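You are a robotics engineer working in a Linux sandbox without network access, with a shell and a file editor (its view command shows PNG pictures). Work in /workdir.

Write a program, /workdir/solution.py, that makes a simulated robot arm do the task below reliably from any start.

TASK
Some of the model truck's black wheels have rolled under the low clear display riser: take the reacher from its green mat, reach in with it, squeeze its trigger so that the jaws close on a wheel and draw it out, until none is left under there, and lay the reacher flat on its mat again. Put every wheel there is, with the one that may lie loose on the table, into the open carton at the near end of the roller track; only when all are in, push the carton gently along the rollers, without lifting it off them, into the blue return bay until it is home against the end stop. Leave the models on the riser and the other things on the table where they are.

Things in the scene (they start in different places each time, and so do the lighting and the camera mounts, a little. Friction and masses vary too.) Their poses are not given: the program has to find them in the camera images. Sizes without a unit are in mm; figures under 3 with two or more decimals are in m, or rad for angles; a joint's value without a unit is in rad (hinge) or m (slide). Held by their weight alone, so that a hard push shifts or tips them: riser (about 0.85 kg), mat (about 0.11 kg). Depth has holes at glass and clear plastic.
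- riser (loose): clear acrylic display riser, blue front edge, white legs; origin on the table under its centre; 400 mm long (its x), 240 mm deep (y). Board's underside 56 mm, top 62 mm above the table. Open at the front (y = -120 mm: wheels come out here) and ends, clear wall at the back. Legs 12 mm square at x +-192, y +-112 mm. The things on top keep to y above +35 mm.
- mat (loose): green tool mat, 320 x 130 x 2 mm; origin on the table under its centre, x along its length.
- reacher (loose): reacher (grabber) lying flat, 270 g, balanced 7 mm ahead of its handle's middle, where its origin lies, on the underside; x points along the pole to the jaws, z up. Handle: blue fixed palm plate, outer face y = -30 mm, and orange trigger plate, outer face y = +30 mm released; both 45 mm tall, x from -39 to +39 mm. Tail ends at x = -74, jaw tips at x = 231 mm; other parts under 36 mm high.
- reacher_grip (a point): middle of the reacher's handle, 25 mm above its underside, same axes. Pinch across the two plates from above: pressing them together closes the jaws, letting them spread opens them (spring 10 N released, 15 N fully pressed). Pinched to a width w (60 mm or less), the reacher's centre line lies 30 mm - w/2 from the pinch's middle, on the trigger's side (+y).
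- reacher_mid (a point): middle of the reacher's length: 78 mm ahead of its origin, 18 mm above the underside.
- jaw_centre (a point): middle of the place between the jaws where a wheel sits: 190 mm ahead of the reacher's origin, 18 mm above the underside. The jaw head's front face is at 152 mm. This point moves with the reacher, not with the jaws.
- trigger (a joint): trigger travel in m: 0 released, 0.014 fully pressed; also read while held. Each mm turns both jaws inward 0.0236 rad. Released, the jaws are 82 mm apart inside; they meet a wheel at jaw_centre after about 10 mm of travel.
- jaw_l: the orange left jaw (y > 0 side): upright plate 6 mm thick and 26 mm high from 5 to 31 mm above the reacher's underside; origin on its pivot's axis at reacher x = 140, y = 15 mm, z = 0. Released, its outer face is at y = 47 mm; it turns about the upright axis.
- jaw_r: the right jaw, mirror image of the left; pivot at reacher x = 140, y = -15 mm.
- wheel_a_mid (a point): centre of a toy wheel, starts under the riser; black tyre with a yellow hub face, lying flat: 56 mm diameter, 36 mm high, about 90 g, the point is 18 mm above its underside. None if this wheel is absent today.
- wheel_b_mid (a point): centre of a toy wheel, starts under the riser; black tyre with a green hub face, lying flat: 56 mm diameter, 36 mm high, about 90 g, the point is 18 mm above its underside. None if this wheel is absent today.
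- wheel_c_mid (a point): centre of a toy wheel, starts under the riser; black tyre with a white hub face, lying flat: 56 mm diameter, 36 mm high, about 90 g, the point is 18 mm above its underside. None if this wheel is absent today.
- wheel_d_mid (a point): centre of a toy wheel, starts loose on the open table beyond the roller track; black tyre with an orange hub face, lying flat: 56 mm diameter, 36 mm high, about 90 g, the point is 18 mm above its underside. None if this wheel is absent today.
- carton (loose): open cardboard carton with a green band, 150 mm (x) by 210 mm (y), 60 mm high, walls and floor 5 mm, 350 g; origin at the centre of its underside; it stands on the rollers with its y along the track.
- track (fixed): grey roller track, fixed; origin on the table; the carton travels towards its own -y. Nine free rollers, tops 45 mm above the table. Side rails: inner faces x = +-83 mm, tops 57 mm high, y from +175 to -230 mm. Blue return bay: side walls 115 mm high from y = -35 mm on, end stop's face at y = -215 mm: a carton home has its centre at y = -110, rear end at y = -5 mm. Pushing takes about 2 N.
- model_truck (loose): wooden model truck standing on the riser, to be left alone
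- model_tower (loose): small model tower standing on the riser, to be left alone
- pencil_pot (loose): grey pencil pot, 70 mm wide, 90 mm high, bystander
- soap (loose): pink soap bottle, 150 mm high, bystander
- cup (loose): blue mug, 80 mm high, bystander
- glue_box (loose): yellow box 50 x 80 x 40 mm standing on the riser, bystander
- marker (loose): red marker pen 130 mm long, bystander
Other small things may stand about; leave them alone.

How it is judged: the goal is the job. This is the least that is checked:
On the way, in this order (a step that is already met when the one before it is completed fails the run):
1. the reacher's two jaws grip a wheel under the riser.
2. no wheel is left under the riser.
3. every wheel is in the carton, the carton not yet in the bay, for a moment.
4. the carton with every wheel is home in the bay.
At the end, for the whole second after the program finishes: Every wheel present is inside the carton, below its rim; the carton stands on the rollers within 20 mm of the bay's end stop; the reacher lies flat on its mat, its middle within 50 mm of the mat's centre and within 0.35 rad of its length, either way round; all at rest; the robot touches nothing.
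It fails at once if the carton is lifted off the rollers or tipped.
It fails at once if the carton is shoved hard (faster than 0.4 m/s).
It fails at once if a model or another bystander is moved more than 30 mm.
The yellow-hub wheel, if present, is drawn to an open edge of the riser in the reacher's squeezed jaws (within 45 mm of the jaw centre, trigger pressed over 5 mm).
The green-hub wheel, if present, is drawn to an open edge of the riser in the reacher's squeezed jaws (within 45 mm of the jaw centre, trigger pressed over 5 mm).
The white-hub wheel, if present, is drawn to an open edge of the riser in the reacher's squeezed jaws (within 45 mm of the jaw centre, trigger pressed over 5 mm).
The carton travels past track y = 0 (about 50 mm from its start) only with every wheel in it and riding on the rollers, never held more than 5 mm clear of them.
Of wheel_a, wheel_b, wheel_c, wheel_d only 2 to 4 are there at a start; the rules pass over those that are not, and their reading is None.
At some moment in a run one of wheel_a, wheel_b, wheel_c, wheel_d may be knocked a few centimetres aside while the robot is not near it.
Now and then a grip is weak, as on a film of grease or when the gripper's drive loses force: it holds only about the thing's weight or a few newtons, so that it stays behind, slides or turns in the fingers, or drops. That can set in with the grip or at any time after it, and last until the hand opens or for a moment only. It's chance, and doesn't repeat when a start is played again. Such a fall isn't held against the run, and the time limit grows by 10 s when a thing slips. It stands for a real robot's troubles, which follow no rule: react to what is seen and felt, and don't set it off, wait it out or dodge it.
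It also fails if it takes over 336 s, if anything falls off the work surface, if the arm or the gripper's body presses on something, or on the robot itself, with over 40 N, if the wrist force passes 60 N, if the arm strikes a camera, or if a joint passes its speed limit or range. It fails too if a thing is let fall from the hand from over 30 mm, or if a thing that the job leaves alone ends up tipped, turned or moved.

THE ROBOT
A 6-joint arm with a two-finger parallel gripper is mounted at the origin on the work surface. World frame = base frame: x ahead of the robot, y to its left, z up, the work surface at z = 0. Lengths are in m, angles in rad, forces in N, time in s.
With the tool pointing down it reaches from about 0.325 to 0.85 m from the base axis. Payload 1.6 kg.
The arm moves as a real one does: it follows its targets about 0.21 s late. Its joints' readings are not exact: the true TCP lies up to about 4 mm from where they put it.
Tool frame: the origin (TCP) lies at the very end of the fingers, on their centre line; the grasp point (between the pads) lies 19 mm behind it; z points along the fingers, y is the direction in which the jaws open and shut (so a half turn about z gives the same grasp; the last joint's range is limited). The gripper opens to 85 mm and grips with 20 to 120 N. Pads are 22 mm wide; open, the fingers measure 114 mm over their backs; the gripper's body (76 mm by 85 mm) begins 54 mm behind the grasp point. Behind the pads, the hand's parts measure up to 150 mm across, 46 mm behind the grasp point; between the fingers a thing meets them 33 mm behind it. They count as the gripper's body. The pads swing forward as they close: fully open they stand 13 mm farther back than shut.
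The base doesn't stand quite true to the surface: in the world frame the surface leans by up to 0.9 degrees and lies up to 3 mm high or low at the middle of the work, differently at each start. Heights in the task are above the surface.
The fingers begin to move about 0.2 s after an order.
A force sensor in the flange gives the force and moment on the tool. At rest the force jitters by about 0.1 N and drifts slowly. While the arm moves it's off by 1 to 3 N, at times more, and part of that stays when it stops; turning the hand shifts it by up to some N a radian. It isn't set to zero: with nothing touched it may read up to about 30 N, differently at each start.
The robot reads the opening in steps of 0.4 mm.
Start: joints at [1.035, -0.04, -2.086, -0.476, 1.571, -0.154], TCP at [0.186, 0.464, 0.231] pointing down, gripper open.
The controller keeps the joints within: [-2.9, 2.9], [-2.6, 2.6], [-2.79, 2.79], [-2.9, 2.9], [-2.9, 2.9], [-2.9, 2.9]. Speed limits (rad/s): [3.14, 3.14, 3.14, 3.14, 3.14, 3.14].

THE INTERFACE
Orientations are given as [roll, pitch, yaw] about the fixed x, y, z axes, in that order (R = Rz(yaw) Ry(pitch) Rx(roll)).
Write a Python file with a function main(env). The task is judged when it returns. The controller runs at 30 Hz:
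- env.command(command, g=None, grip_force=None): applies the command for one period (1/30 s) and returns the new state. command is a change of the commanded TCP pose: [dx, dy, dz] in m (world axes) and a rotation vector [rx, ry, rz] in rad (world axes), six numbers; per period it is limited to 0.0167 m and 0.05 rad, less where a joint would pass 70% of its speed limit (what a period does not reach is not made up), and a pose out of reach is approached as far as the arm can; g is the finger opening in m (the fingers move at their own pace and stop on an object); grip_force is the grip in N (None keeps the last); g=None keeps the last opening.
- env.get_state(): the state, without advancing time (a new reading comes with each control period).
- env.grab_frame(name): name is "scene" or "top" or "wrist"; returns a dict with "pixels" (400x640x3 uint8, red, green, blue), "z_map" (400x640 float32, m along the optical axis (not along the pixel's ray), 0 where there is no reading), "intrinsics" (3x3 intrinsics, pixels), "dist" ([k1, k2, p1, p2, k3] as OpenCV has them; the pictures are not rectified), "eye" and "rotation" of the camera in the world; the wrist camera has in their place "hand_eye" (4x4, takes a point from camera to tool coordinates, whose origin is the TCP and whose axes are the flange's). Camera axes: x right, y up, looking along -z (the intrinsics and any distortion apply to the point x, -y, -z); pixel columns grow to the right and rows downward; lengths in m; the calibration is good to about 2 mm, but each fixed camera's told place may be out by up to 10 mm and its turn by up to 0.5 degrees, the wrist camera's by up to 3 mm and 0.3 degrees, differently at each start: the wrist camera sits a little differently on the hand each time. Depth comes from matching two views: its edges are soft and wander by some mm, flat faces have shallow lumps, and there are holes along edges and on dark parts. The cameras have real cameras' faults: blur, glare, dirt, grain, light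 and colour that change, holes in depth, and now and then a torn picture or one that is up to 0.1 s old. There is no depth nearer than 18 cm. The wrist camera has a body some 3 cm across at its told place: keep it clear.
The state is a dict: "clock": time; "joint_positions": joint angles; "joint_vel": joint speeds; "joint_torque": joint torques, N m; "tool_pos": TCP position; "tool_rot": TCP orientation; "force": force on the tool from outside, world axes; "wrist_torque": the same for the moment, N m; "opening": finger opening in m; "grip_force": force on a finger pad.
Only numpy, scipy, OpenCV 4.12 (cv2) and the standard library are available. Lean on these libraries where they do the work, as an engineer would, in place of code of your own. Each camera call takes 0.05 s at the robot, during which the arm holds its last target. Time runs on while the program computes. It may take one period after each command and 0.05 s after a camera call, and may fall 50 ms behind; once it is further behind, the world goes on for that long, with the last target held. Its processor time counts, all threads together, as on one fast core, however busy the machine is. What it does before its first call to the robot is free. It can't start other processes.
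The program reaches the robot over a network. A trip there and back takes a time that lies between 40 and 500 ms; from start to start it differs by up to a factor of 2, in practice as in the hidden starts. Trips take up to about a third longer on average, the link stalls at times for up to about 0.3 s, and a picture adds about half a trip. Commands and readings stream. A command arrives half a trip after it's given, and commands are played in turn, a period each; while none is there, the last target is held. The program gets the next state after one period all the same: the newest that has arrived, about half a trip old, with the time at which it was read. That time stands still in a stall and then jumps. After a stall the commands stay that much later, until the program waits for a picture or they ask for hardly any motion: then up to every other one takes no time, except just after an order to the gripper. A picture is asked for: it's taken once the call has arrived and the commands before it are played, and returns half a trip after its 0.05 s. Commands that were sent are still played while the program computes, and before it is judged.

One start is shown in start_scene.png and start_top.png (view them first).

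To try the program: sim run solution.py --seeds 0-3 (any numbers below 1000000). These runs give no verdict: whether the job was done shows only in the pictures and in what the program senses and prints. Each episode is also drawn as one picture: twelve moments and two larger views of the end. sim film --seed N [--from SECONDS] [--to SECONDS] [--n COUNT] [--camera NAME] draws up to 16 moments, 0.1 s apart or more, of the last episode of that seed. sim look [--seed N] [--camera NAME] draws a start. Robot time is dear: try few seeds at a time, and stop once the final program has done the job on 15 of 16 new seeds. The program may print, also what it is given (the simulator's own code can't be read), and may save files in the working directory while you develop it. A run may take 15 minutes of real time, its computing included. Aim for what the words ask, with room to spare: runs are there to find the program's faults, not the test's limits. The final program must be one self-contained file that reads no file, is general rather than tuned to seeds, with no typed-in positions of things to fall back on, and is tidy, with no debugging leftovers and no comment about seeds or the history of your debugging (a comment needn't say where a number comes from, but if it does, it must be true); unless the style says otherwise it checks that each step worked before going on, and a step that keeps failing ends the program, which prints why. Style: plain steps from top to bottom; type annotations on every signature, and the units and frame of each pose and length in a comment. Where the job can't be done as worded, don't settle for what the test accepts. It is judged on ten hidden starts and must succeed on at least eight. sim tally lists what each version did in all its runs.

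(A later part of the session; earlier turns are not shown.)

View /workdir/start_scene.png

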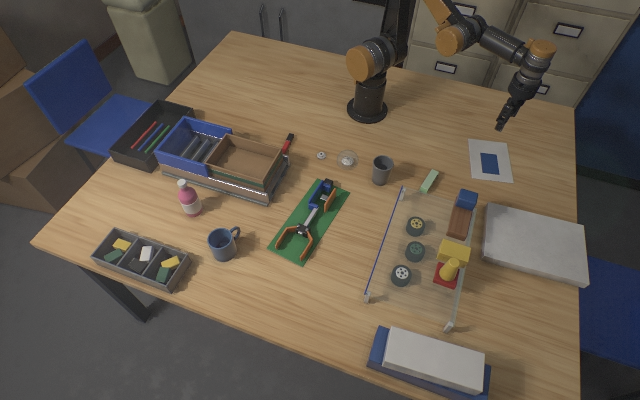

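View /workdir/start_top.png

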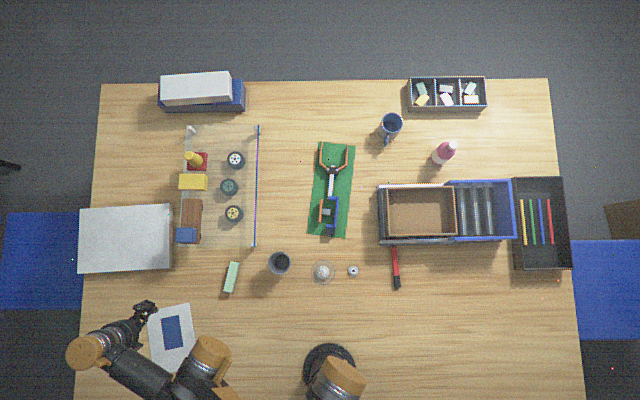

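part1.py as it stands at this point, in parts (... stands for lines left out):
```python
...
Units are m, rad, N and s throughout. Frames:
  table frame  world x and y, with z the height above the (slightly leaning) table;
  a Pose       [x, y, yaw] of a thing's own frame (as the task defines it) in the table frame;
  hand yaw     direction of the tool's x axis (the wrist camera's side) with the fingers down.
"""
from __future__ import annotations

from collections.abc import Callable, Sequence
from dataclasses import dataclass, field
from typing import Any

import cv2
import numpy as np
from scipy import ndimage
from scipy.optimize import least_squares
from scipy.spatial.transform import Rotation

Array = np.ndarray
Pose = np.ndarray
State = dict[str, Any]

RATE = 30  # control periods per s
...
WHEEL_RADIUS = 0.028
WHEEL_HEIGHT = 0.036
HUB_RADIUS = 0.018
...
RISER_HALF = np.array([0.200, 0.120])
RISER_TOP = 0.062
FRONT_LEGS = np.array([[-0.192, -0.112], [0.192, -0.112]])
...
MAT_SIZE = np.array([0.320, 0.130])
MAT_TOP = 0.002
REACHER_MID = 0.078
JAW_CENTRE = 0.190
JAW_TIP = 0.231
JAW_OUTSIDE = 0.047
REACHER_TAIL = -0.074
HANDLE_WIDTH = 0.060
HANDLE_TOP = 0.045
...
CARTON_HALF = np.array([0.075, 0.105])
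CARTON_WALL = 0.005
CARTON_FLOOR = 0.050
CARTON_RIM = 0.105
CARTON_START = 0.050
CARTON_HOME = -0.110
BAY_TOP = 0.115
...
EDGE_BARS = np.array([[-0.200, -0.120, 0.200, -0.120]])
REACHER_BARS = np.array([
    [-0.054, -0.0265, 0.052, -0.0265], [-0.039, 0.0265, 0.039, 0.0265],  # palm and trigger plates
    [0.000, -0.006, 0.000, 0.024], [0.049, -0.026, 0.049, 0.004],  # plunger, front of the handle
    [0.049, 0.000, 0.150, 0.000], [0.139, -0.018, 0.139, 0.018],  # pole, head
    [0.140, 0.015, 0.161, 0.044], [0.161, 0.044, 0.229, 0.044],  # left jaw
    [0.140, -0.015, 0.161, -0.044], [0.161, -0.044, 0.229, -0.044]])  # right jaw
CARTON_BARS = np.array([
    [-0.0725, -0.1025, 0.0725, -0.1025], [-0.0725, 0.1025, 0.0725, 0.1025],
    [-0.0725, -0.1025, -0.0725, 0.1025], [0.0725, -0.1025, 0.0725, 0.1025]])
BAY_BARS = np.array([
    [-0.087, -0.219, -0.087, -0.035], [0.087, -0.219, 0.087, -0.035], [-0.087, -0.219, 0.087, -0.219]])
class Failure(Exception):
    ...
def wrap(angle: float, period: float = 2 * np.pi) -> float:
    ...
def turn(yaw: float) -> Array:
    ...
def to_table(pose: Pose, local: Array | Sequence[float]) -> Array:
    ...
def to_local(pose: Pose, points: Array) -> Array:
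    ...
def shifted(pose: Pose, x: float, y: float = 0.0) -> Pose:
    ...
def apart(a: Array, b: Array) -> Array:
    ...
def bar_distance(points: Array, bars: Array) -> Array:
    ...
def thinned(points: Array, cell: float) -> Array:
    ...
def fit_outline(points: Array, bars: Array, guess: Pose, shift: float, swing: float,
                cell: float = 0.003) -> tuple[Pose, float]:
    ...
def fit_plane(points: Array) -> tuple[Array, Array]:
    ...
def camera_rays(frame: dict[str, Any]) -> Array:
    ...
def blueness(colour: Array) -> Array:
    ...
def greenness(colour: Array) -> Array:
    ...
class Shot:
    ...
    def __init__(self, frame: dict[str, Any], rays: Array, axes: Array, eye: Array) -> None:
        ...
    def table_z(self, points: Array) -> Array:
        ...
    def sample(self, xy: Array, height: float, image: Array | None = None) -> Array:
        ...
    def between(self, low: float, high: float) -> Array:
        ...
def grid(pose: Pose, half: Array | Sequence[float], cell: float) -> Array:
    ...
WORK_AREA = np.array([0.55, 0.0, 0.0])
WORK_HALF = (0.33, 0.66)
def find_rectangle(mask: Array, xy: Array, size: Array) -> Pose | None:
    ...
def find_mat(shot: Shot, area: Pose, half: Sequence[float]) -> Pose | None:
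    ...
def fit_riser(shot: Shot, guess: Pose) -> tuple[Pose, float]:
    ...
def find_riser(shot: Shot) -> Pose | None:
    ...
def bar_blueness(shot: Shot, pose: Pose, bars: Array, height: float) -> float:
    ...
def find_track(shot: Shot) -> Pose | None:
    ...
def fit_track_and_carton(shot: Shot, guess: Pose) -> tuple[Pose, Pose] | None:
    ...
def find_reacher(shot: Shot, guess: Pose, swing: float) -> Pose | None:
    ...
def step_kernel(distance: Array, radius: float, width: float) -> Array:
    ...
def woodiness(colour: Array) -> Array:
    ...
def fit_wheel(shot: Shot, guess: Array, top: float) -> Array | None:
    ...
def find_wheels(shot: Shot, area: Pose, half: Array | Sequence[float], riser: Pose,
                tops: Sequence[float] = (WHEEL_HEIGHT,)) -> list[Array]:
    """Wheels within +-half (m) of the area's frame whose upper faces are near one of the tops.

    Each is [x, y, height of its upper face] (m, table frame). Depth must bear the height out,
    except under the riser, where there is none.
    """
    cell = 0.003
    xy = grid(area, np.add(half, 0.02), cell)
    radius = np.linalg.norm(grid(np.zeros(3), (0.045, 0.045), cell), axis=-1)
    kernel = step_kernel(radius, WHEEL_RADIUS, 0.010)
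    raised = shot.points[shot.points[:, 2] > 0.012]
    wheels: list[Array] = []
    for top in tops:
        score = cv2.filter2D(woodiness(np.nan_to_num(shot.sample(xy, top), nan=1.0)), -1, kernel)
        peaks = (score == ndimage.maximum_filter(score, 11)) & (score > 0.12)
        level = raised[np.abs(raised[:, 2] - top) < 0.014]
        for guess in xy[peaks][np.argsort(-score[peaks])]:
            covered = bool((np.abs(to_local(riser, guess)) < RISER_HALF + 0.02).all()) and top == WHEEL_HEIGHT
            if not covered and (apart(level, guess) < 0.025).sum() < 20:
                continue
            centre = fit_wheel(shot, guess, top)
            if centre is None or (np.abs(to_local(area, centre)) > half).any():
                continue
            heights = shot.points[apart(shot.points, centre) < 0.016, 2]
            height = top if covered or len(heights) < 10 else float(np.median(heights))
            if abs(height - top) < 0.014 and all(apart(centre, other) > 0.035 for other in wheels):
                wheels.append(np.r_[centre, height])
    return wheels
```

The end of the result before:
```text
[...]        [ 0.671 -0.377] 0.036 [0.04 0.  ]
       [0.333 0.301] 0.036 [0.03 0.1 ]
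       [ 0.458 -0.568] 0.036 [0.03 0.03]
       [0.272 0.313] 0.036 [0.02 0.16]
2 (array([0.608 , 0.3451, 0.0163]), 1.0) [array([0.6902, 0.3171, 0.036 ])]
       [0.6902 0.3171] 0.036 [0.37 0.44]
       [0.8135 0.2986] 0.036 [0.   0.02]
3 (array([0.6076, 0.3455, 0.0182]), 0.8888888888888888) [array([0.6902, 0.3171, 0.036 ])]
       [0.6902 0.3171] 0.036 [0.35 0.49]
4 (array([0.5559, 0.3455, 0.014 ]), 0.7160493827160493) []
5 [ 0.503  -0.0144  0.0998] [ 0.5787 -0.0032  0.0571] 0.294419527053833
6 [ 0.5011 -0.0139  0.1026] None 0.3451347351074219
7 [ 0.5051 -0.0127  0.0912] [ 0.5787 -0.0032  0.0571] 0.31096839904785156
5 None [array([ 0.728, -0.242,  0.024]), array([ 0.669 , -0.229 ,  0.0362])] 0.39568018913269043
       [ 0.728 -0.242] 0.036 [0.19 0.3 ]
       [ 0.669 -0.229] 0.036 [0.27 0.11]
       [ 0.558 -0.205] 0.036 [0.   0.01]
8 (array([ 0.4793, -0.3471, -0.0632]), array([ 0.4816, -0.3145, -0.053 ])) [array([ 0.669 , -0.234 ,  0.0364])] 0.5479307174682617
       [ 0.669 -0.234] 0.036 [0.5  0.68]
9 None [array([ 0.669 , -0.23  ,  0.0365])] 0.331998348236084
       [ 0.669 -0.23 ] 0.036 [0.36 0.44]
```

```bash
cd /workdir; python3 - <<'E'
s=open('part1.py').read()
a=s.index("            heights = shot.points[apart(shot.points, centre) < 0.016, 2]")
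s=s[:a]+'''            face = shot.points[apart(shot.points, centre) < 0.018, 2]
            face = np.array([top]) if covered or len(face) < 10 else face
            low, height, high = np.percentile(face, [15, 50, 85])
            if abs(height - top) < 0.014 and high - low < 0.016 and all(apart(centre, w) > 0.035 for w in wheels):
                wheels.append(np.r_[centre, height])
    return wheels
'''
open('part1.py','w').write(s)
E
cat > part2.py <<'E'


# ---------------------------------------------------------------------------- the robot

OPEN = 0.085  # m, full finger opening
TRAVEL_HEIGHT = 0.220  # m, TCP above the table: clear of everything on it


class Robot:
    """The arm, the hand and the cameras, worked in the table frame with the fingers down."""

    def __init__(self, env: Any) -> None:
        self.env = env
        self.state: State = env.get_state()
        self.forces = deque([self.state["force"]], maxlen=6)  # N, world axes
        self.plane = np.zeros(3)  # the table in the world frame, as for fit_plane
        self.table_points: list[Array] = []  # m, world frame, from the wrist camera
        self.rays: dict[str, Array] = {}
        self.camera_shift = {"top": np.zeros(3), "scene": np.zeros(3)}  # m, added to the told places
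        self.trip = 0.5  # s, network round trip
        self.take_pose_as_target()

    def take_pose_as_target(self) -> None:
        """Set the running sum of the commands (world frame) to the pose that the arm reads."""
        self.position = np.array(self.state["tool_pos"])
        self.rotation = Rotation.from_euler("xyz", self.state["tool_rot"])

    @property
    def pose(self) -> Pose:
        """Commanded x, y and hand yaw."""
        return np.r_[self.position[:2], self.rotation.as_euler("xyz")[2]]

    @property
    def height(self) -> float:
        """Commanded height of the TCP above the table (m)."""
        return float(self.position[2] - self.plane @ np.r_[self.position[:2], 1])

    @property
    def force(self) -> Array:
        """Force on the tool (N, world axes, not zeroed), averaged over 0.2 s."""
        return np.mean(self.forces, axis=0)

    def report(self, text: str) -> None:
        print(f"[{self.state['clock']:5.1f} s] {text}")

    def step(self, change: Array | None = None, opening: float | None = None, grip: float | None = None) -> None:
        self.state = self.env.command(np.zeros(6) if change is None else change, opening, grip)
        self.forces.append(self.state["force"])

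    def wait(self, seconds: float) -> None:
        for _ in range(round(seconds * RATE)):
            self.step()

    def wait_until(self, done: Callable[[], bool], readings: int, limit: float) -> None:
        """Hold still until done() on so many fresh readings in a row, or for limit (s)."""
        count = 0
        for _ in range(round(limit * RATE)):
            clock = self.state["clock"]
            self.step()
            count = count + (self.state["clock"] > clock) if done() else 0
            if count >= readings:
                return

    def settle(self) -> None:
        """Wait until the arm has caught up with its commands and stands still."""
        self.wait(0.1 + self.trip)
        self.wait_until(lambda: np.abs(self.state["joint_vel"]).max() < 0.01
                        and np.linalg.norm(self.state["tool_pos"] - self.position) < 0.004, 3, 2.0)

    def move(self, pose: Pose, height: float, speed: float = 0.35, pivot: float = 0.0,
             stop: Callable[[], bool] | None = None) -> bool:
        """Go to a hand pose and TCP height (m) at a top speed (m/s); False if stop() cut it short.

        The point pivot (m) ahead of the TCP moves in a straight line while the hand turns.
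        """
        start = np.r_[shifted(self.pose, pivot), self.height]
        end = np.r_[shifted(np.r_[pose[:2], wrap(pose[2])], pivot), height]
        length, angle = np.linalg.norm((end - start)[[0, 1, 3]]), abs(end[2] - start[2])
        duration = max(1.5 * length / speed, 1.5 * angle / min(1.3, 5 * speed), np.sqrt(6 * length / 1.0), 0.2)
        lean = Rotation.from_rotvec([self.plane[1], -self.plane[0], 0.0])
        for t in np.linspace(0, 1, int(duration * RATE) + 2)[1:]:
            now = start + (end - start) * t * t * (3 - 2 * t)
            xy = to_table(now[:3], [-pivot, 0.0])
            position = np.r_[xy, now[3] + self.plane @ np.r_[xy, 1]]
            rotation = lean * Rotation.from_euler("xyz", [np.pi, 0.0, now[2]])
            self.step(np.r_[position - self.position, (rotation * self.rotation.inv()).as_rotvec()])
            self.position, self.rotation = position, rotation
            if stop is not None and stop():
                return False
        self.wait(0.1)
        return True

    def rise(self, height: float, speed: float = 0.35) -> None:
        """Go straight up to a TCP height (m), unless already above it."""
        if self.height < height - 0.002:
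            self.move(self.pose, height, speed)

    def pushed(self, limit: float) -> Callable[[], bool]:
        """A test for the force having changed by over limit (N) from what it is now."""
        zero = self.force
        return lambda: bool(np.linalg.norm(self.force - zero) > limit)

    def fingers(self, opening: float, grip: float | None = None) -> float:
        """Order an opening (m) and a grip (N); returns the opening (m) at which the fingers stop."""
        self.step(opening=opening, grip=grip)
        self.wait(0.35 + self.trip)
        recent: deque[float] = deque(maxlen=4)

        def still() -> bool:
            recent.append(self.state["opening"])
            return max(recent) - min(recent) < 0.0005

        self.wait_until(still, 5, 3.0)
        return float(self.state["opening"])

    def grab(self, camera: str) -> dict[str, Any]:
        """A raw frame. The time that it takes, 0.05 s and 1.5 trips, tells the network's delay."""
        clock = self.state["clock"]
        frame = self.env.grab_frame(camera)
        self.state = self.env.get_state()
        self.trip += 0.5 * (float(np.clip((self.state["clock"] - clock - 0.05) / 1.5, 0.04, 0.7)) - self.trip)
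        return frame

    def shoot(self, camera: str) -> Shot:
        """A picture; for the wrist camera the arm must be at rest."""
        frame = self.grab(camera)
        if camera not in self.rays:
            self.rays[camera] = camera_rays(frame)
        if camera != "wrist":
            axes = Rotation.from_euler("xyz", frame["rotation"]).as_matrix()
            return Shot(frame, self.rays[camera], axes, frame["eye"] + self.camera_shift[camera])
        tool = Rotation.from_euler("xyz", self.state["tool_rot"]).as_matrix()
        mount = frame["hand_eye"]
        return Shot(frame, self.rays[camera], tool @ mount[:3, :3], self.state["tool_pos"] + tool @ mount[:3, 3])

    def look_down(self, spot: Array, yaw: float, height: float = TRAVEL_HEIGHT) -> Shot:
        """With an empty hand at this yaw and TCP height (m), a wrist picture of a table spot (m)."""
        self.rise(min(height, 0.170))
        self.move(shifted(np.r_[spot[:2], yaw], -0.055, 0.017), height)  # camera just beyond the spot
        self.settle()
        shot = self.shoot("wrist")
        self.take_pose_as_target()
        self.table_points.append(shot.table_points[::5])
        self.plane = fit_plane(np.vstack(self.table_points))[0]
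        return shot


# ---------------------------------------------------------------------------- first look

@dataclass
class Scene:
    """What is known of the things. Wheels are [x, y, height of the upper face] (m, table frame)."""
    riser: Pose
    mat: Pose
    reacher: Pose
    track: Pose
    riser_wheels: list[Array] = field(default_factory=list)  # under the riser or just before it
    far_wheels: list[Array] = field(default_factory=list)  # elsewhere, outside the carton
    wheel_count: int = 0


# The table under and before the riser (m): middle along the riser's y, and half size.
RISER_ZONE_Y = -0.100
RISER_ZONE_HALF = np.array([0.240, 0.150])
# A wheel whose centre is less than this far (m) before the riser is out of the hand's reach.
WITHIN_REACH = 0.035


def in_riser_zone(riser: Pose, wheel: Array) -> bool:
    return bool((np.abs(to_local(shifted(riser, 0, RISER_ZONE_Y), wheel)) < RISER_ZONE_HALF).all())


def depth_under(riser: Pose, point: Array) -> float:
    """How far (m) a point lies behind the riser's front edge; negative before it."""
    return float(to_local(riser, point)[1] + RISER_HALF[1])


def needs_reacher(riser: Pose, wheel: Array) -> bool:
    return in_riser_zone(riser, wheel) and depth_under(riser, wheel) > -WITHIN_REACH


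def riser_zone_wheels(shot: Shot, riser: Pose) -> list[Array]:
    return find_wheels(shot, shifted(riser, 0, RISER_ZONE_Y), RISER_ZONE_HALF, riser)


def first_look(robot: Robot) -> Scene:
    """Find everything with the fixed cameras, and line them up with the wrist camera on the riser."""
    risers: dict[str, Pose] = {}
    mat = track = None
    for attempt in range(5):
        for camera in ("top", "scene"):
            shot = robot.shoot(camera)
            if (riser := find_riser(shot)) is not None:
                risers[camera] = riser
            mat = find_mat(shot, WORK_AREA, WORK_HALF) if mat is None else mat
            track = find_track(shot) if track is None else track
        if mat is not None and track is not None and len(risers) >= (2 if attempt < 2 else 1):
            break
    else:
        raise Failure("the fixed cameras do not show the riser, the mat and the track")
    scene = Scene(next(iter(risers.values())), mat, shifted(mat, -REACHER_MID), track)

    survey_riser(robot, scene)
    for camera, riser in risers.items():
        edge = to_table(riser, [0, -RISER_HALF[1]])
        robot.camera_shift[camera][:2] = to_table(scene.riser, [0, -RISER_HALF[1]]) - edge
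    return scene


def survey_riser(robot: Robot, scene: Scene) -> None:
    """Measure the riser and the wheels under and before it with the wrist camera."""
    for aside in (0.0, 0.03, -0.03):
        spot = to_table(scene.riser, [aside, -0.085])
        shot = robot.look_down(spot, scene.riser[2] + np.pi / 2, 0.250)
        riser, share = fit_riser(shot, scene.riser)
        if share > 0.85:
            scene.riser, scene.riser_wheels = riser, riser_zone_wheels(shot, riser)
            hidden = sum(needs_reacher(riser, wheel) for wheel in scene.riser_wheels)
            robot.report(f"wheels under the riser: {hidden}, before it: {len(scene.riser_wheels) - hidden}")
            return
    raise Failure("the wrist camera does not show the riser's edge")


def follow_wheels(robot: Robot, scene: Scene) -> None:
    """Check the wheels at the riser with the fixed cameras; take a new place that two pictures agree on."""
    def near_one(wheel: Array, others: Sequence[Array]) -> bool:
        return any(apart(wheel, other) < 0.006 for other in others)

    known = scene.riser_wheels
    sightings: list[Array] = []
    for camera in ("scene", "top", "scene"):
        seen = riser_zone_wheels(robot.shoot(camera), scene.riser)
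        for wheel in seen:
            if near_one(wheel, sightings) and not near_one(wheel, known):
                gone = [i for i, old in enumerate(known)
                        if apart(wheel, old) < 0.10 and not near_one(old, seen + sightings)]
                if gone:
                    known.pop(min(gone, key=lambda i: apart(wheel, known[i])))
                if all(apart(wheel, old) > 0.040 for old in known):
                    known.append(wheel)
                    robot.report(f"a wheel now lies at {wheel[:2].round(3)}")
        sightings += seen
        if all(near_one(w, known) for w in seen) and all(
                near_one(w, sightings) for w in known if needs_reacher(scene.riser, w)):
            return


# ---------------------------------------------------------------------------- the reacher

PINCH_X = 0.004  # m, reacher frame: just behind its balance point, so a slip tips the jaws down
PINCH_HEIGHT = 0.008  # m, TCP above the table on the lying reacher
HOVER_HEIGHT = PINCH_HEIGHT + 0.005  # m, TCP: the reacher clears the mat and fits under the board
CARRY_HEIGHT = PINCH_HEIGHT + 0.045  # m, TCP: the reacher clears the wheels
HOLD_WIDTH = 0.0575  # m, fingers: the trigger's spring holds the reacher, with its jaws open
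SQUEEZE_WIDTH = 0.040  # m, fingers: beyond the trigger's travel
EMPTY_WIDTH = 0.0475  # m, fingers: below this the jaws have closed on nothing
SQUEEZE_FORCE = 30.0  # N
PARK_DISTANCE = 0.070  # m, from the riser's edge to the centre of a wheel that was drawn out
MAX_DEPTH = 0.160  # m, deepest that the jaw centre goes behind the riser's edge


class Slip(Exception):
    """The reacher is no longer held as it was taken."""


def survey_reacher(robot: Robot, scene: Scene) -> bool:
    """Measure the reacher and the mat with the wrist camera; True if the reacher lies flat."""
    for attempt in range(4):
        yaw = wrap(scene.reacher[2] + np.pi / 4, np.pi) + np.pi / 4  # across the reacher
        yaw = wrap(yaw - np.pi / 4 + attempt % 2 * 0.5, np.pi) + np.pi / 4
        shot = robot.look_down(shifted(scene.reacher, REACHER_MID), yaw, 0.170 + 0.02 * attempt)
        reacher = find_reacher(shot, scene.reacher, np.pi if attempt else 0.5)
        if reacher is not None:
            mat = find_mat(shot, scene.mat, (0.25, 0.20))
            scene.reacher, scene.mat = reacher, scene.mat if mat is None else mat
            raised = shot.points[shot.between(0.015, 0.090)]
            on_pole = raised[bar_distance(to_local(reacher, raised), REACHER_BARS[4:6]) < 0.004, 2]
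            return len(on_pole) < 20 or bool(np.median(on_pole) < 0.036)
    raise Failure("the reacher is not to be seen")


def is_on_mat(scene: Scene) -> bool:
    return bool(apart(shifted(scene.reacher, REACHER_MID), scene.mat) < 0.025
                and abs(wrap(scene.reacher[2] - scene.mat[2], np.pi)) < 0.17)


def hand_for(jaws: Pose, width: float) -> Pose:
    """Hand pose that puts the jaw centre at a pose, with the handle pinched to a width (m)."""
    return shifted(jaws, PINCH_X - JAW_CENTRE, -(HANDLE_WIDTH - width) / 2)


class HeldReacher:
    """The reacher in the hand. Every move watches the grip, and raises Slip if it is lost."""

    def __init__(self, robot: Robot, scene: Scene) -> None:
        """Take the reacher from where it lies."""
        self.robot, self.scene = robot, scene
        pinch = shifted(scene.reacher, PINCH_X)
        robot.move(pinch, 0.090)
        if not robot.move(pinch, PINCH_HEIGHT, 0.10, stop=robot.pushed(12.0)):
            raise Slip("the fingers met something above the handle")
        robot.settle()
        self.width = robot.fingers(HOLD_WIDTH, SQUEEZE_FORCE)
        self.as_taken = self.handle_picture()
        self.move(robot.pose, HOVER_HEIGHT, 0.05)

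    def handle_picture(self) -> Array:
        """The wrist camera's view of the front of the handle, as blueness."""
        pixels = self.robot.grab("wrist")["pixels"].astype(np.float32)
        return blueness(cv2.GaussianBlur(pixels / pixels.mean(), (0, 0), 1.5))

    def lost(self) -> bool:
        return self.robot.state["grip_force"] < 4.0

    def check_seat(self) -> None:
        """Raise Slip unless the handle still shows in the wrist picture where it was at the start."""
        self.robot.settle()
        self.handle_picture()
        if self.lost():
            raise Slip("the fingers feel no handle")

    def move(self, pose: Pose, height: float, speed: float, pivot: float = 0.0) -> None:
        """As Robot.move."""
        pushed = self.robot.pushed(8.0)
        done = self.robot.move(pose, height, speed, pivot, lambda: self.lost() or pushed())
        self.scene.reacher = shifted(self.robot.pose, -PINCH_X)
        if not done:
            raise Slip("the fingers feel no handle" if self.lost() else "the reacher ran into something")

    def carry_to(self, pose: Pose) -> None:
        """Bring the hand to a pose at carrying height, turning about the reacher's middle."""
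        jaws = shifted(self.robot.pose, JAW_CENTRE - PINCH_X)
        inside = depth_under(self.scene.riser, jaws) + PARK_DISTANCE
        inward = np.sin(jaws[2] - self.scene.riser[2])
        if inside > 0.010 and inward > 0.5:  # the jaws cannot rise until they are clear of the board
            self.move(shifted(self.robot.pose, -inside / inward), HOVER_HEIGHT, 0.10)
        self.move(self.robot.pose, CARRY_HEIGHT, 0.12)
        self.move(pose, CARRY_HEIGHT, 0.22, REACHER_MID)

    def draw_out(self, wheel: Array, heading: float) -> None:
        """From before the riser, reach in along a heading (rad), squeeze a wheel and park it outside."""
        robot, riser = self.robot, self.scene.riser
        others = [other for other in self.scene.riser_wheels if other is not wheel]
        jaws = np.r_[wheel[:2], heading]
        short = max(0.0, depth_under(riser, wheel) - MAX_DEPTH)
        self.move(hand_for(shifted(jaws, -short), HOLD_WIDTH), HOVER_HEIGHT, 0.10)
        robot.settle()
        width = robot.fingers(SQUEEZE_WIDTH)
        robot.report(f"trigger squeezed by {1000 * (HANDLE_WIDTH - width):.1f} mm")
        if width > EMPTY_WIDTH:
            outside = entry_pose(riser, jaws)
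            parked = parking_pose(riser, outside, others)
            self.move(hand_for(outside, width), HOVER_HEIGHT + 0.001, 0.10)
            self.move(hand_for(parked, width), HOVER_HEIGHT + 0.001, 0.10)
            robot.settle()
            if robot.state["opening"] > EMPTY_WIDTH:
                wheel[:2] = parked[:2]
        robot.fingers(HOLD_WIDTH)
        self.check_seat()

    def lay_on_mat(self) -> None:
        mat = self.scene.mat
        along = np.r_[mat[:2], wrap(mat[2], np.pi)]  # jaws away from the robot
        pinch = shifted(along, PINCH_X - REACHER_MID)
        self.carry_to(pinch)
        self.move(pinch, PINCH_HEIGHT + 0.001, 0.06)


def let_go(robot: Robot) -> None:
    """Open the fingers, with the hand low if the reacher may still be in them."""
    robot.settle()
    if robot.state["grip_force"] > 1.0 and robot.height > HOVER_HEIGHT + 0.003:
        robot.move(robot.pose, HOVER_HEIGHT, 0.04, stop=robot.pushed(10.0))
        robot.settle()
    robot.fingers(OPEN)


def entry_pose(riser: Pose, jaws: Pose) -> Pose:
    """The jaws' pose drawn straight back until their centre is PARK_DISTANCE before the riser."""
    return shifted(jaws, -(depth_under(riser, jaws) + PARK_DISTANCE) / np.sin(jaws[2] - riser[2]))


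def lane_clearance(riser: Pose, jaws: Pose, others: Sequence[Array]) -> float:
    """Least gap (m) to the other wheels and the legs while the open jaws go in to a pose."""
    things = np.vstack([to_table(riser, FRONT_LEGS)] + [other[:2] for other in others])
    radii = np.r_[0.015, 0.015, np.full(len(others), WHEEL_RADIUS)]
    x, y = to_local(jaws, things).T
    beyond = np.maximum(x - (JAW_TIP - JAW_CENTRE), 0)
    return float((np.hypot(beyond, np.maximum(np.abs(y) - JAW_OUTSIDE, 0)) - radii).min())


def choose_reach(scene: Scene) -> tuple[Array, float] | None:
    """The next wheel and the heading (rad) to reach it along: a free lane, square on, outer wheels first."""
    best, choice = -np.inf, None
    for wheel in scene.riser_wheels:
        if not needs_reacher(scene.riser, wheel):
            continue
        others = [other for other in scene.riser_wheels if other is not wheel]
        parked = [other for other in others if not needs_reacher(scene.riser, other)]
        for slant in np.linspace(-0.25, 0.25, 11):
            jaws = np.r_[wheel[:2], scene.riser[2] + np.pi / 2 + slant]
            if lane_clearance(scene.riser, jaws, parked) < 0.002:
                continue
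            score = (min(lane_clearance(scene.riser, jaws, others), 0.008) - 0.02 * abs(slant)
                     + 0.01 * abs(to_local(scene.riser, wheel)[0]))
            if score > best:
                best, choice = score, (wheel, float(jaws[2]))
    return choice


def parking_pose(riser: Pose, outside: Pose, others: Sequence[Array]) -> Pose:
    """Where to slide a drawn-out wheel along the riser's edge, out of the other wheels' lanes."""
    start = to_local(riser, outside)[0]
    lanes = np.array([to_local(riser, other)[0] for other in others])
    parked = np.array([not needs_reacher(riser, other) for other in others], bool)

    def merit(x: float) -> float:
        passed = np.abs(lanes[parked] - np.clip(lanes[parked], min(x, start), max(x, start)))
        if x != start and (passed < min(0.085, np.abs(lanes[parked] - start).min(initial=1.0))).any():
            return -np.inf
        return np.abs(lanes - x).min(initial=0.115) - 0.05 * abs(x - start)

    x = max([start, *np.linspace(-0.14, 0.14, 29)], key=merit)
    return np.r_[outside[:2] + turn(riser[2]) @ [x - start, 0.0], outside[2]]


def draw_wheels_out(robot: Robot, scene: Scene, reacher: HeldReacher) -> None:
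    """Draw out one wheel after another, looking at them again just before each reach."""
    for _ in range(7):
        choice = choose_reach(scene)
        if choice is None:
            return
        entry = hand_for(entry_pose(scene.riser, np.r_[choice[0][:2], choice[1]]), HOLD_WIDTH)
        reacher.carry_to(entry)
        reacher.move(entry, HOVER_HEIGHT, 0.10)
        reacher.check_seat()
        follow_wheels(robot, scene)
        again = choose_reach(scene)
        if again is not None and again[0] is choice[0] and again[1] == choice[1]:
            reacher.draw_out(*choice)


def empty_riser(robot: Robot, scene: Scene) -> None:
    """Take the reacher, draw the wheels out and lay it on its mat, until a look shows all that done."""
    for _ in range(7):
        flat = survey_reacher(robot, scene)
        if flat and is_on_mat(scene) and choose_reach(scene) is None:
            robot.report("the reacher lies on its mat")
            return
        try:
            reacher = HeldReacher(robot, scene)
            if flat:  # one that was taken askew goes to the mat first, to be taken afresh
                draw_wheels_out(robot, scene, reacher)
            reacher.lay_on_mat()
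        except Slip as slip:
            robot.report(f"{slip}: letting go to take the reacher afresh")
        let_go(robot)
        survey_riser(robot, scene)
    raise Failure("the work with the reacher kept failing")


# ---------------------------------------------------------------------------- wheels into the carton

PICK_WIDTH = 0.078  # m, fingers on the way down to a wheel
RELEASE_WIDTH = 0.067  # m, fingers after letting a wheel go in the carton
WHEEL_GRIP = 30.0  # N
GRIP_DEPTH = 0.027  # m, TCP below a gripped wheel's upper face
WHEEL_CARRY_HEIGHT = CARTON_RIM + 0.040  # m, TCP
TABLE_TOPS = (WHEEL_HEIGHT, 0.060, 0.084)  # m, upper faces of wheels on the table or on low things
CARTON_TOPS = (CARTON_FLOOR + WHEEL_HEIGHT, CARTON_FLOOR + 0.060)  # m, on its floor or on other wheels
# Places for four wheels in the order of filling: x, y (m) and hand yaw (rad), carton frame.
CARTON_SLOTS = [(-0.033, 0.0, 0.0), (0.033, 0.0, 0.0), (0.0, -0.062, np.pi / 2), (0.0, 0.062, np.pi / 2)]


def hand_clearance(hand: Pose, height: float, width: float, obstacles: Array) -> float:
    """Least gap (m) between points (table frame) and the hand coming down to a pose and TCP height (m)."""
    # Boxes in the hand's frame (m), mirrored in y and reaching upwards: x range, y range, lowest z.
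    boxes = np.array([
        [-0.012, 0.012, width / 2, width / 2 + 0.015, 0.005],  # pads
        [-0.020, 0.020, 0.0, width / 2 + 0.033, 0.055],  # links
        [-0.040, 0.040, 0.0, 0.045, 0.070],  # body
        [0.040, 0.095, 0.0, 0.040, 0.120]])  # camera
    x, y = to_local(hand, obstacles).T[:, :, None]
    gaps = [np.maximum(boxes[:, 0] - x, x - boxes[:, 1]), np.maximum(boxes[:, 2] - abs(y), abs(y) - boxes[:, 3]),
            boxes[:, 4] + height - obstacles[:, 2:]]
    return float(np.linalg.norm(np.maximum(gaps, 0), axis=0).min(initial=1.0))


def outline_points(pose: Pose, half: Array, height: float) -> Array:
    """Points (m, table frame) round a rectangle of +-half (m) in the pose's frame, at a height (m)."""
    corners = np.array([[-1, -1], [1, -1], [1, 1], [-1, 1]]) * half
    xy = to_table(pose, np.linspace(corners, np.roll(corners, 1, axis=0), 50).reshape(-1, 2))
    return np.c_[xy, np.full(len(xy), height)]


def solid_points(points: Array) -> Array:
    """Depth points (m), thinned, without the stray ones that float about edges."""
    points = thinned(points, 0.002)
    if len(points) == 0:
        return points
    return thinned(points[KDTree(points).query_ball_point(points, 0.005, return_length=True) >= 8], 0.004)


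def choose_grasp(shot: Shot, wheel: Array, riser: Pose) -> Pose:
    """Hand pose over a wheel, with the yaw that keeps the hand clear of what stands round it."""
    distance = apart(shot.points, wheel)
    around = solid_points(shot.points[(distance > WHEEL_RADIUS + 0.007) & (distance < 0.12) & (shot.points[:, 2] > 0.008)])
    obstacles = np.vstack([around, outline_points(riser, RISER_HALF, RISER_TOP)])
    hands = [np.r_[wheel[:2], yaw] for yaw in np.linspace(-1.7, 1.7, 35)]
    return max(hands, key=lambda hand: min(hand_clearance(hand, wheel[2] - GRIP_DEPTH, PICK_WIDTH, obstacles), 0.020)
               - 0.002 * abs(hand[2]))


def choose_slot(shot: Shot, carton: Pose) -> Pose:
    """Hand pose for setting a wheel down on a free part of the carton's floor."""
    inner = CARTON_HALF - CARTON_WALL
    inside = (np.abs(to_local(carton, shot.points)) < inner - 0.010).all(1)
    content = solid_points(shot.points[inside & shot.between(CARTON_FLOOR + 0.025, 0.15)])
    obstacles = np.vstack([content, outline_points(carton, inner, CARTON_RIM)])
    height = CARTON_FLOOR + WHEEL_HEIGHT - GRIP_DEPTH + 0.003

    def placed(x: float, y: float, yaw: float) -> Pose:
        return np.r_[to_table(carton, [x, y]), carton[2] + yaw]

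    def gap(hand: Pose) -> float:
        return min(apart(obstacles, hand).min() - WHEEL_RADIUS, hand_clearance(hand, height, RELEASE_WIDTH, obstacles))

    for slot in CARTON_SLOTS:
        if gap(placed(*slot)) > 0.004:
            return placed(*slot)
    return max((placed(x, y, yaw) for x in np.linspace(-0.036, 0.036, 9) for y in np.linspace(-0.066, 0.066, 15)
                for yaw in np.linspace(-np.pi / 4, np.pi / 2, 4)), key=gap)


def survey_carton(robot: Robot, scene: Scene) -> tuple[Shot, Pose, list[Array]]:
    """A wrist picture of the track, the carton's pose and the wheels that lie in the carton."""
    for attempt in range(4):
        spot = to_table(scene.track, [0.0, -0.020 + 0.020 * attempt])
        shot = robot.look_down(spot, scene.track[2], 0.260)
        if (poses := fit_track_and_carton(shot, scene.track)) is not None:
            scene.track, carton = poses
            return shot, carton, find_wheels(shot, carton, CARTON_HALF - 0.020, scene.riser, CARTON_TOPS)
    raise Failure("the wrist camera does not show the carton and the bay")


def box_wheel(robot: Robot, scene: Scene, guess: Array, slot: Pose) -> None:
    """Find a wheel near a guess, pick it up and set it down at a hand pose in the carton."""
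    robot.step(opening=PICK_WIDTH)
    shot = robot.look_down(guess, 0.0, max(0.170, guess[2] + 0.110))
    seen = find_wheels(shot, np.r_[guess[:2], 0.0], (0.08, 0.08), scene.riser, sorted({*TABLE_TOPS, guess[2]}))
    seen = [wheel for wheel in seen if not needs_reacher(scene.riser, wheel)]
    if not seen:
        robot.report("no wheel is where one was expected")
        return
    wheel = min(seen, key=lambda wheel: apart(wheel, guess))
    hand = choose_grasp(shot, wheel, scene.riser)
    robot.move(hand, max(WHEEL_CARRY_HEIGHT, wheel[2] + 0.040))
    robot.move(hand, wheel[2] + 0.012, 0.25)
    width = OPEN
    if robot.move(hand, wheel[2] - GRIP_DEPTH, 0.07, stop=robot.pushed(10.0)):
        robot.settle()
        width = robot.fingers(0.025, WHEEL_GRIP)
    if abs(width - 2 * WHEEL_RADIUS) > 0.006:
        robot.report("the fingers did not close on the wheel")
        robot.fingers(PICK_WIDTH)
        return

    def dropped() -> bool:
        return robot.state["opening"] < width - 0.008

    floor = CARTON_FLOOR + WHEEL_HEIGHT - GRIP_DEPTH
    if (robot.move(hand, WHEEL_CARRY_HEIGHT, 0.20, stop=dropped)
            and robot.move(slot, WHEEL_CARRY_HEIGHT, 0.30, stop=dropped)):
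        robot.settle()
        if not dropped():
            robot.move(slot, floor + 0.002, 0.08, stop=robot.pushed(8.0))
            robot.settle()
    robot.report("the wheel slipped from the fingers" if dropped() else "wheel set down in the carton")
    robot.fingers(RELEASE_WIDTH)


def search_table(robot: Robot, scene: Scene, cameras: Sequence[str]) -> list[Array]:
    """The wheels that the fixed cameras show outside the carton and the riser's zone."""
    wheels: list[Array] = []
    for camera in cameras:
        for wheel in find_wheels(robot.shoot(camera), WORK_AREA, WORK_HALF, scene.riser):
            if not in_riser_zone(scene.riser, wheel) and all(apart(wheel, other) > 0.04 for other in wheels):
                wheels.append(wheel)
    return wheels


def fill_carton(robot: Robot, scene: Scene) -> None:
    todo = scene.far_wheels + scene.riser_wheels
    for _ in range(10):
        shot, carton, boxed = survey_carton(robot, scene)
        robot.report(f"wheels in the carton: {len(boxed)} of {scene.wheel_count}")
        if not todo:
            return
        box_wheel(robot, scene, todo.pop(0), choose_slot(shot, carton))


# ---------------------------------------------------------------------------- the carton into the bay

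PUSH_HEIGHT = 0.072  # m, TCP: low on the carton's rear wall, above the rails
PUSH_WIDTH = 0.030  # m, fingers: two points of contact keep the carton straight
PAD_HALF_WIDTH = 0.011  # m


def push_carton_home(robot: Robot, scene: Scene) -> None:
    """Push the carton's rear wall with the sides of the fingers until it meets the end stop."""
    for attempt in range(4):
        _, carton, boxed = survey_carton(robot, scene)
        across, along = to_local(scene.track, carton)
        robot.report(f"the carton is {1000 * (along - CARTON_HOME):.0f} mm from home")
        if along - CARTON_HOME < (0.005 if attempt < 2 else 0.010):
            return
        if attempt == 3:
            break

        def behind(centre: float) -> Pose:
            """Hand pose that touches the carton when its centre is at this track y (m)."""
            xy = to_table(scene.track, [across, centre + CARTON_HALF[1] + PAD_HALF_WIDTH])
            return np.r_[xy, scene.track[2] - np.pi / 2]

        robot.step(opening=PUSH_WIDTH)
        robot.move(behind(along + 0.020), WHEEL_CARRY_HEIGHT)
        robot.move(behind(along + 0.020), PUSH_HEIGHT, 0.12)
        robot.settle()
        if robot.move(behind(CARTON_HOME + 0.008), PUSH_HEIGHT, 0.05, stop=robot.pushed(12.0)):
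            robot.settle()
            robot.move(behind(CARTON_HOME - 0.005), PUSH_HEIGHT, 0.004, stop=robot.pushed(5.0))
        robot.move(shifted(robot.pose, -0.015), PUSH_HEIGHT, 0.05)
        robot.step(opening=OPEN)
    raise Failure("the carton does not go home")


def main(env: Any) -> None:
    robot = Robot(env)
    try:
        scene = first_look(robot)
        scene.far_wheels = search_table(robot, scene, ("top", "scene"))
        scene.wheel_count = len(scene.riser_wheels) + len(scene.far_wheels)
        empty_riser(robot, scene)
        fill_carton(robot, scene)
        push_carton_home(robot, scene)
        robot.report("done")
    except Failure as failure:
        robot.report(f"stopped: {failure}")
E
sed -i 's/^from collections.abc/from collections import deque\nfrom collections.abc/; s/^from scipy.spatial.transform/from scipy.spatial import KDTree\nfrom scipy.spatial.transform/' part1.py
cat > hook.py <<'E'

DBG=[]
import pickle,os,traceback,time
_main=main
class _Env:
    def __init__(s,env): s.env=env; s.frames=[]; s.states=[]
    def get_state(s): return s.env.get_state()
    def command(s,c,g=None,f=None):
        st=s.env.command(c,g,f); s.states.append((st,np.array(c),g)); return st
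    def grab_frame(s,n):
        f=s.env.grab_frame(n); g=dict(f); g['name']=n; g['state']=s.env.get_state(); g['z_map']=f['z_map']
        import sys; g['who']=[sys._getframe(i).f_code.co_name for i in (2,3,4)]; s.frames.append(g); return f
def main(env):
    e=_Env(env)
    try: _main(e)
    except Exception: print(traceback.format_exc())
    n=f'd/run_{len(os.listdir("d"))}_{int(abs(e.states[0][0]["force"][0])*1000)}.pkl'
    pickle.dump((e.frames,e.states),open(n,'wb')); print(n)
E
cat part1.py part2.py hook.py > dev.py; time sim run dev.py --seeds 1
```

```text
seed 1: stopped at 336.01 s: out of time (336.01 s, 6.69 s of it while the program computed)
  peaks (forces smoothed over 0.04 s; joint_speed as a share of its limit): {'wrist_N': 11.26, 'joint_speed': 0.43}
  printed:
    [  3.2 s] wheels under the riser: 3, before it: 0
    [ 19.1 s] trigger squeezed by 13.1 mm
    [ 28.5 s] trigger squeezed by 12.7 mm
    [ 37.9 s] trigger squeezed by 13.1 mm
    [ 47.3 s] trigger squeezed by 13.1 mm
    [ 53.4 s] a wheel now lies at [0.566 0.368]
    [ 53.4 s] a wheel now lies at [0.678 0.315]
    [ 59.3 s] trigger squeezed by 12.7 mm
    [ 68.6 s] trigger squeezed by 12.7 mm
    [ 81.2 s] wheels under the riser: 3, before it: 0
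    [ 88.7 s] the reacher ran into something: letting go to take the reacher afresh
    [ 95.6 s] wheels under the riser: 3, before it: 0
    [110.8 s] trigger squeezed by 12.7 mm
    [120.5 s] trigger squeezed by 12.7 mm
    [126.6 s] a wheel now lies at [0.666 0.306]
    [132.7 s] trigger squeezed by 12.7 mm
    [142.3 s] trigger squeezed by 12.7 mm
    [148.4 s] a wheel now lies at [0.661 0.302]
    [154.3 s] trigger squeezed by 12.7 mm
    [166.7 s] wheels under the riser: 3, before it: 0
    [174.2 s] the reacher ran into something: letting go to take the reacher afresh
    [180.9 s] wheels under the riser: 3, before it: 0
    [195.8 s] trigger squeezed by 12.7 mm
    [205.6 s] trigger squeezed by 12.7 mm
    [211.7 s] a wheel now lies at [0.65  0.294]
    [217.6 s] trigger squeezed by 12.7 mm
    [226.7 s] trigger squeezed by 12.7 mm
    [235.5 s] trigger squeezed by 13.1 mm
    [244.8 s] trigger squeezed by 13.1 mm
    [257.2 s] wheels under the riser: 3, before it: 0
    [272.4 s] trigger squeezed by 12.7 mm
    [281.4 s] trigger squeezed by 12.7 mm
    [290.4 s] trigger squeezed by 13.1 mm
    [299.4 s] trigger squeezed by 13.1 mm
    [308.4 s] trigger squeezed by 13.1 mm
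    [317.3 s] trigger squeezed by 13.1 mm
    [326.3 s] trigger squeezed by 13.1 mm
seed 1 drawn, picture: /workdir/pics/film_4_1.png
1 run

real	18m0.371s
user	0m0.060s
sys	0m0.027s
```

View /workdir/pics/film_4_1.png

```bash
cd /workdir; ls -la d; time sim film --seed 1 --from 9 --to 24 --n 12 --camera scene
```

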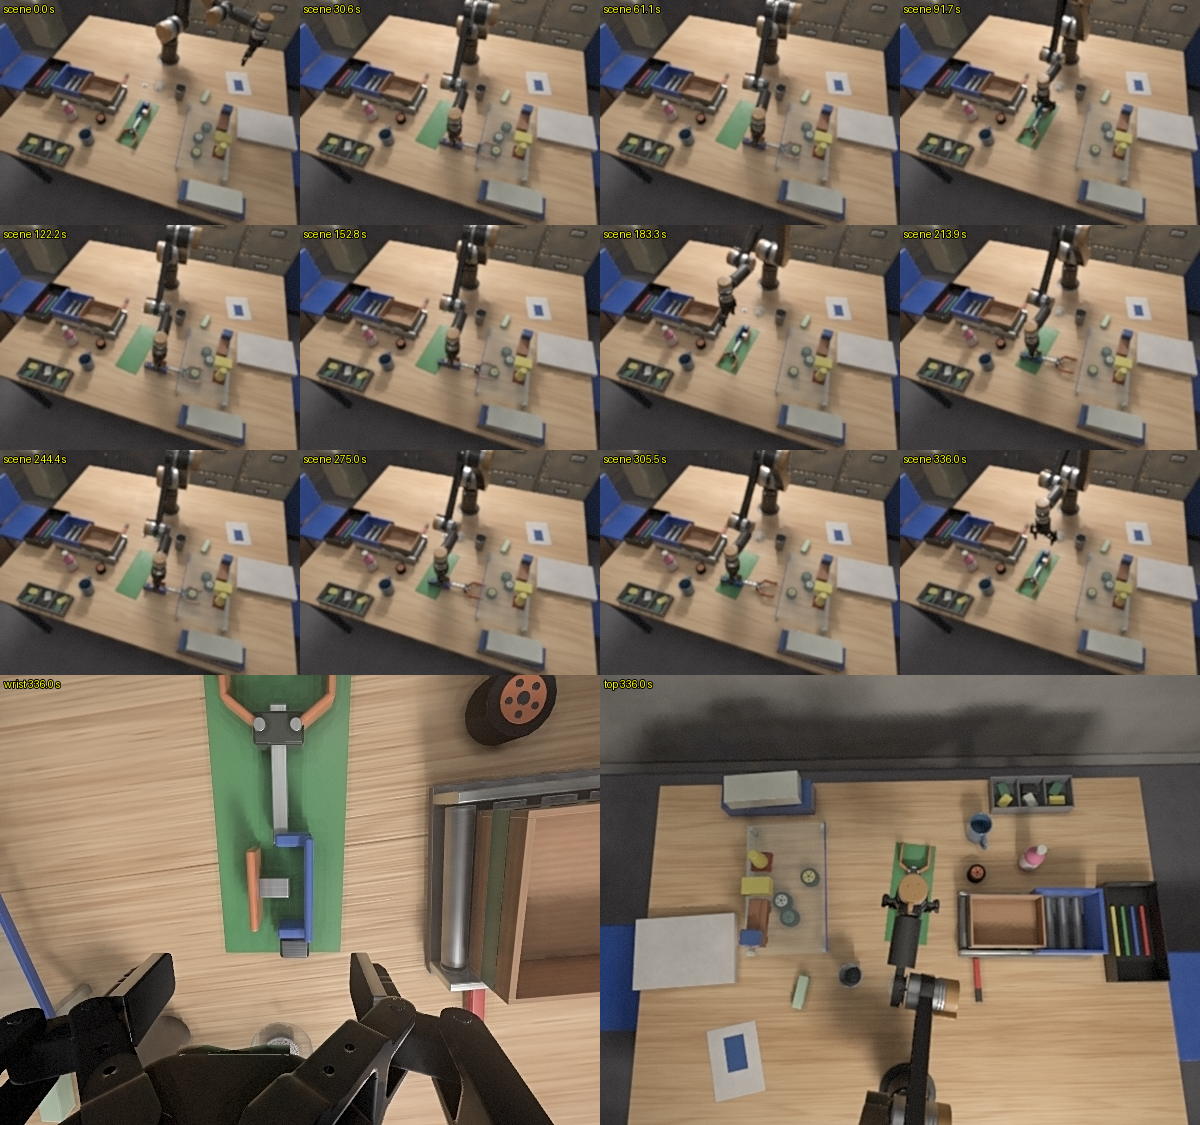

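```text
total 40288
drwxr-xr-x 2 agent agent     4096 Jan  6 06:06 .
drwxr-xr-x 4 agent agent     4096 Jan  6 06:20 ..
-rw-r--r-- 1 agent agent  5378097 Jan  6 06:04 p0.pkl
-rw-r--r-- 1 agent agent 17929761 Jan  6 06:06 p1_1.pkl
-rw-r--r-- 1 agent agent 17929761 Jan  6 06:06 p1_2.pkl
picture: /workdir/pics/part_0_1.png

real	0m2.713s
user	0m0.065s
sys	0m0.028s
```

View /workdir/pics/part_0_1.png

```bash
cd /workdir; sim film --seed 1 --from 17 --to 20 --n 4 --camera top;  sim film --seed 1 --from 11 --to 20 --n 6 --camera wrist
```

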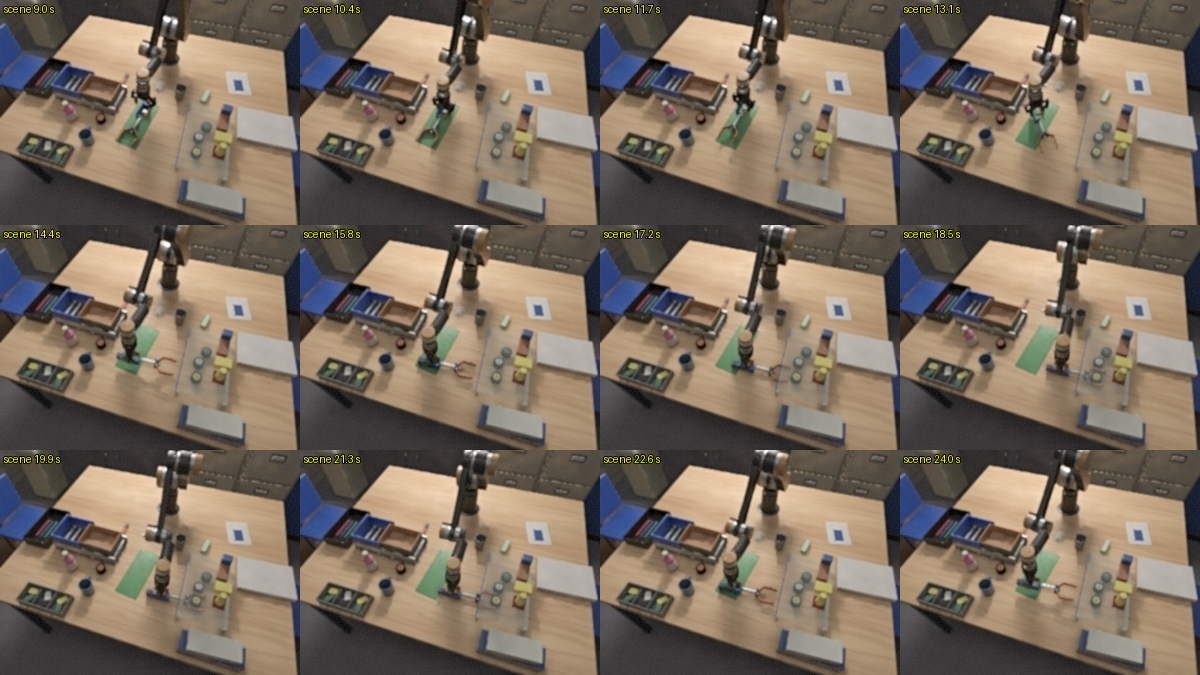

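```text
picture: /workdir/pics/part_1_1.png
picture: /workdir/pics/part_2_1.png
```

View /workdir/pics/part_1_1.png

View /workdir/pics/part_2_1.png

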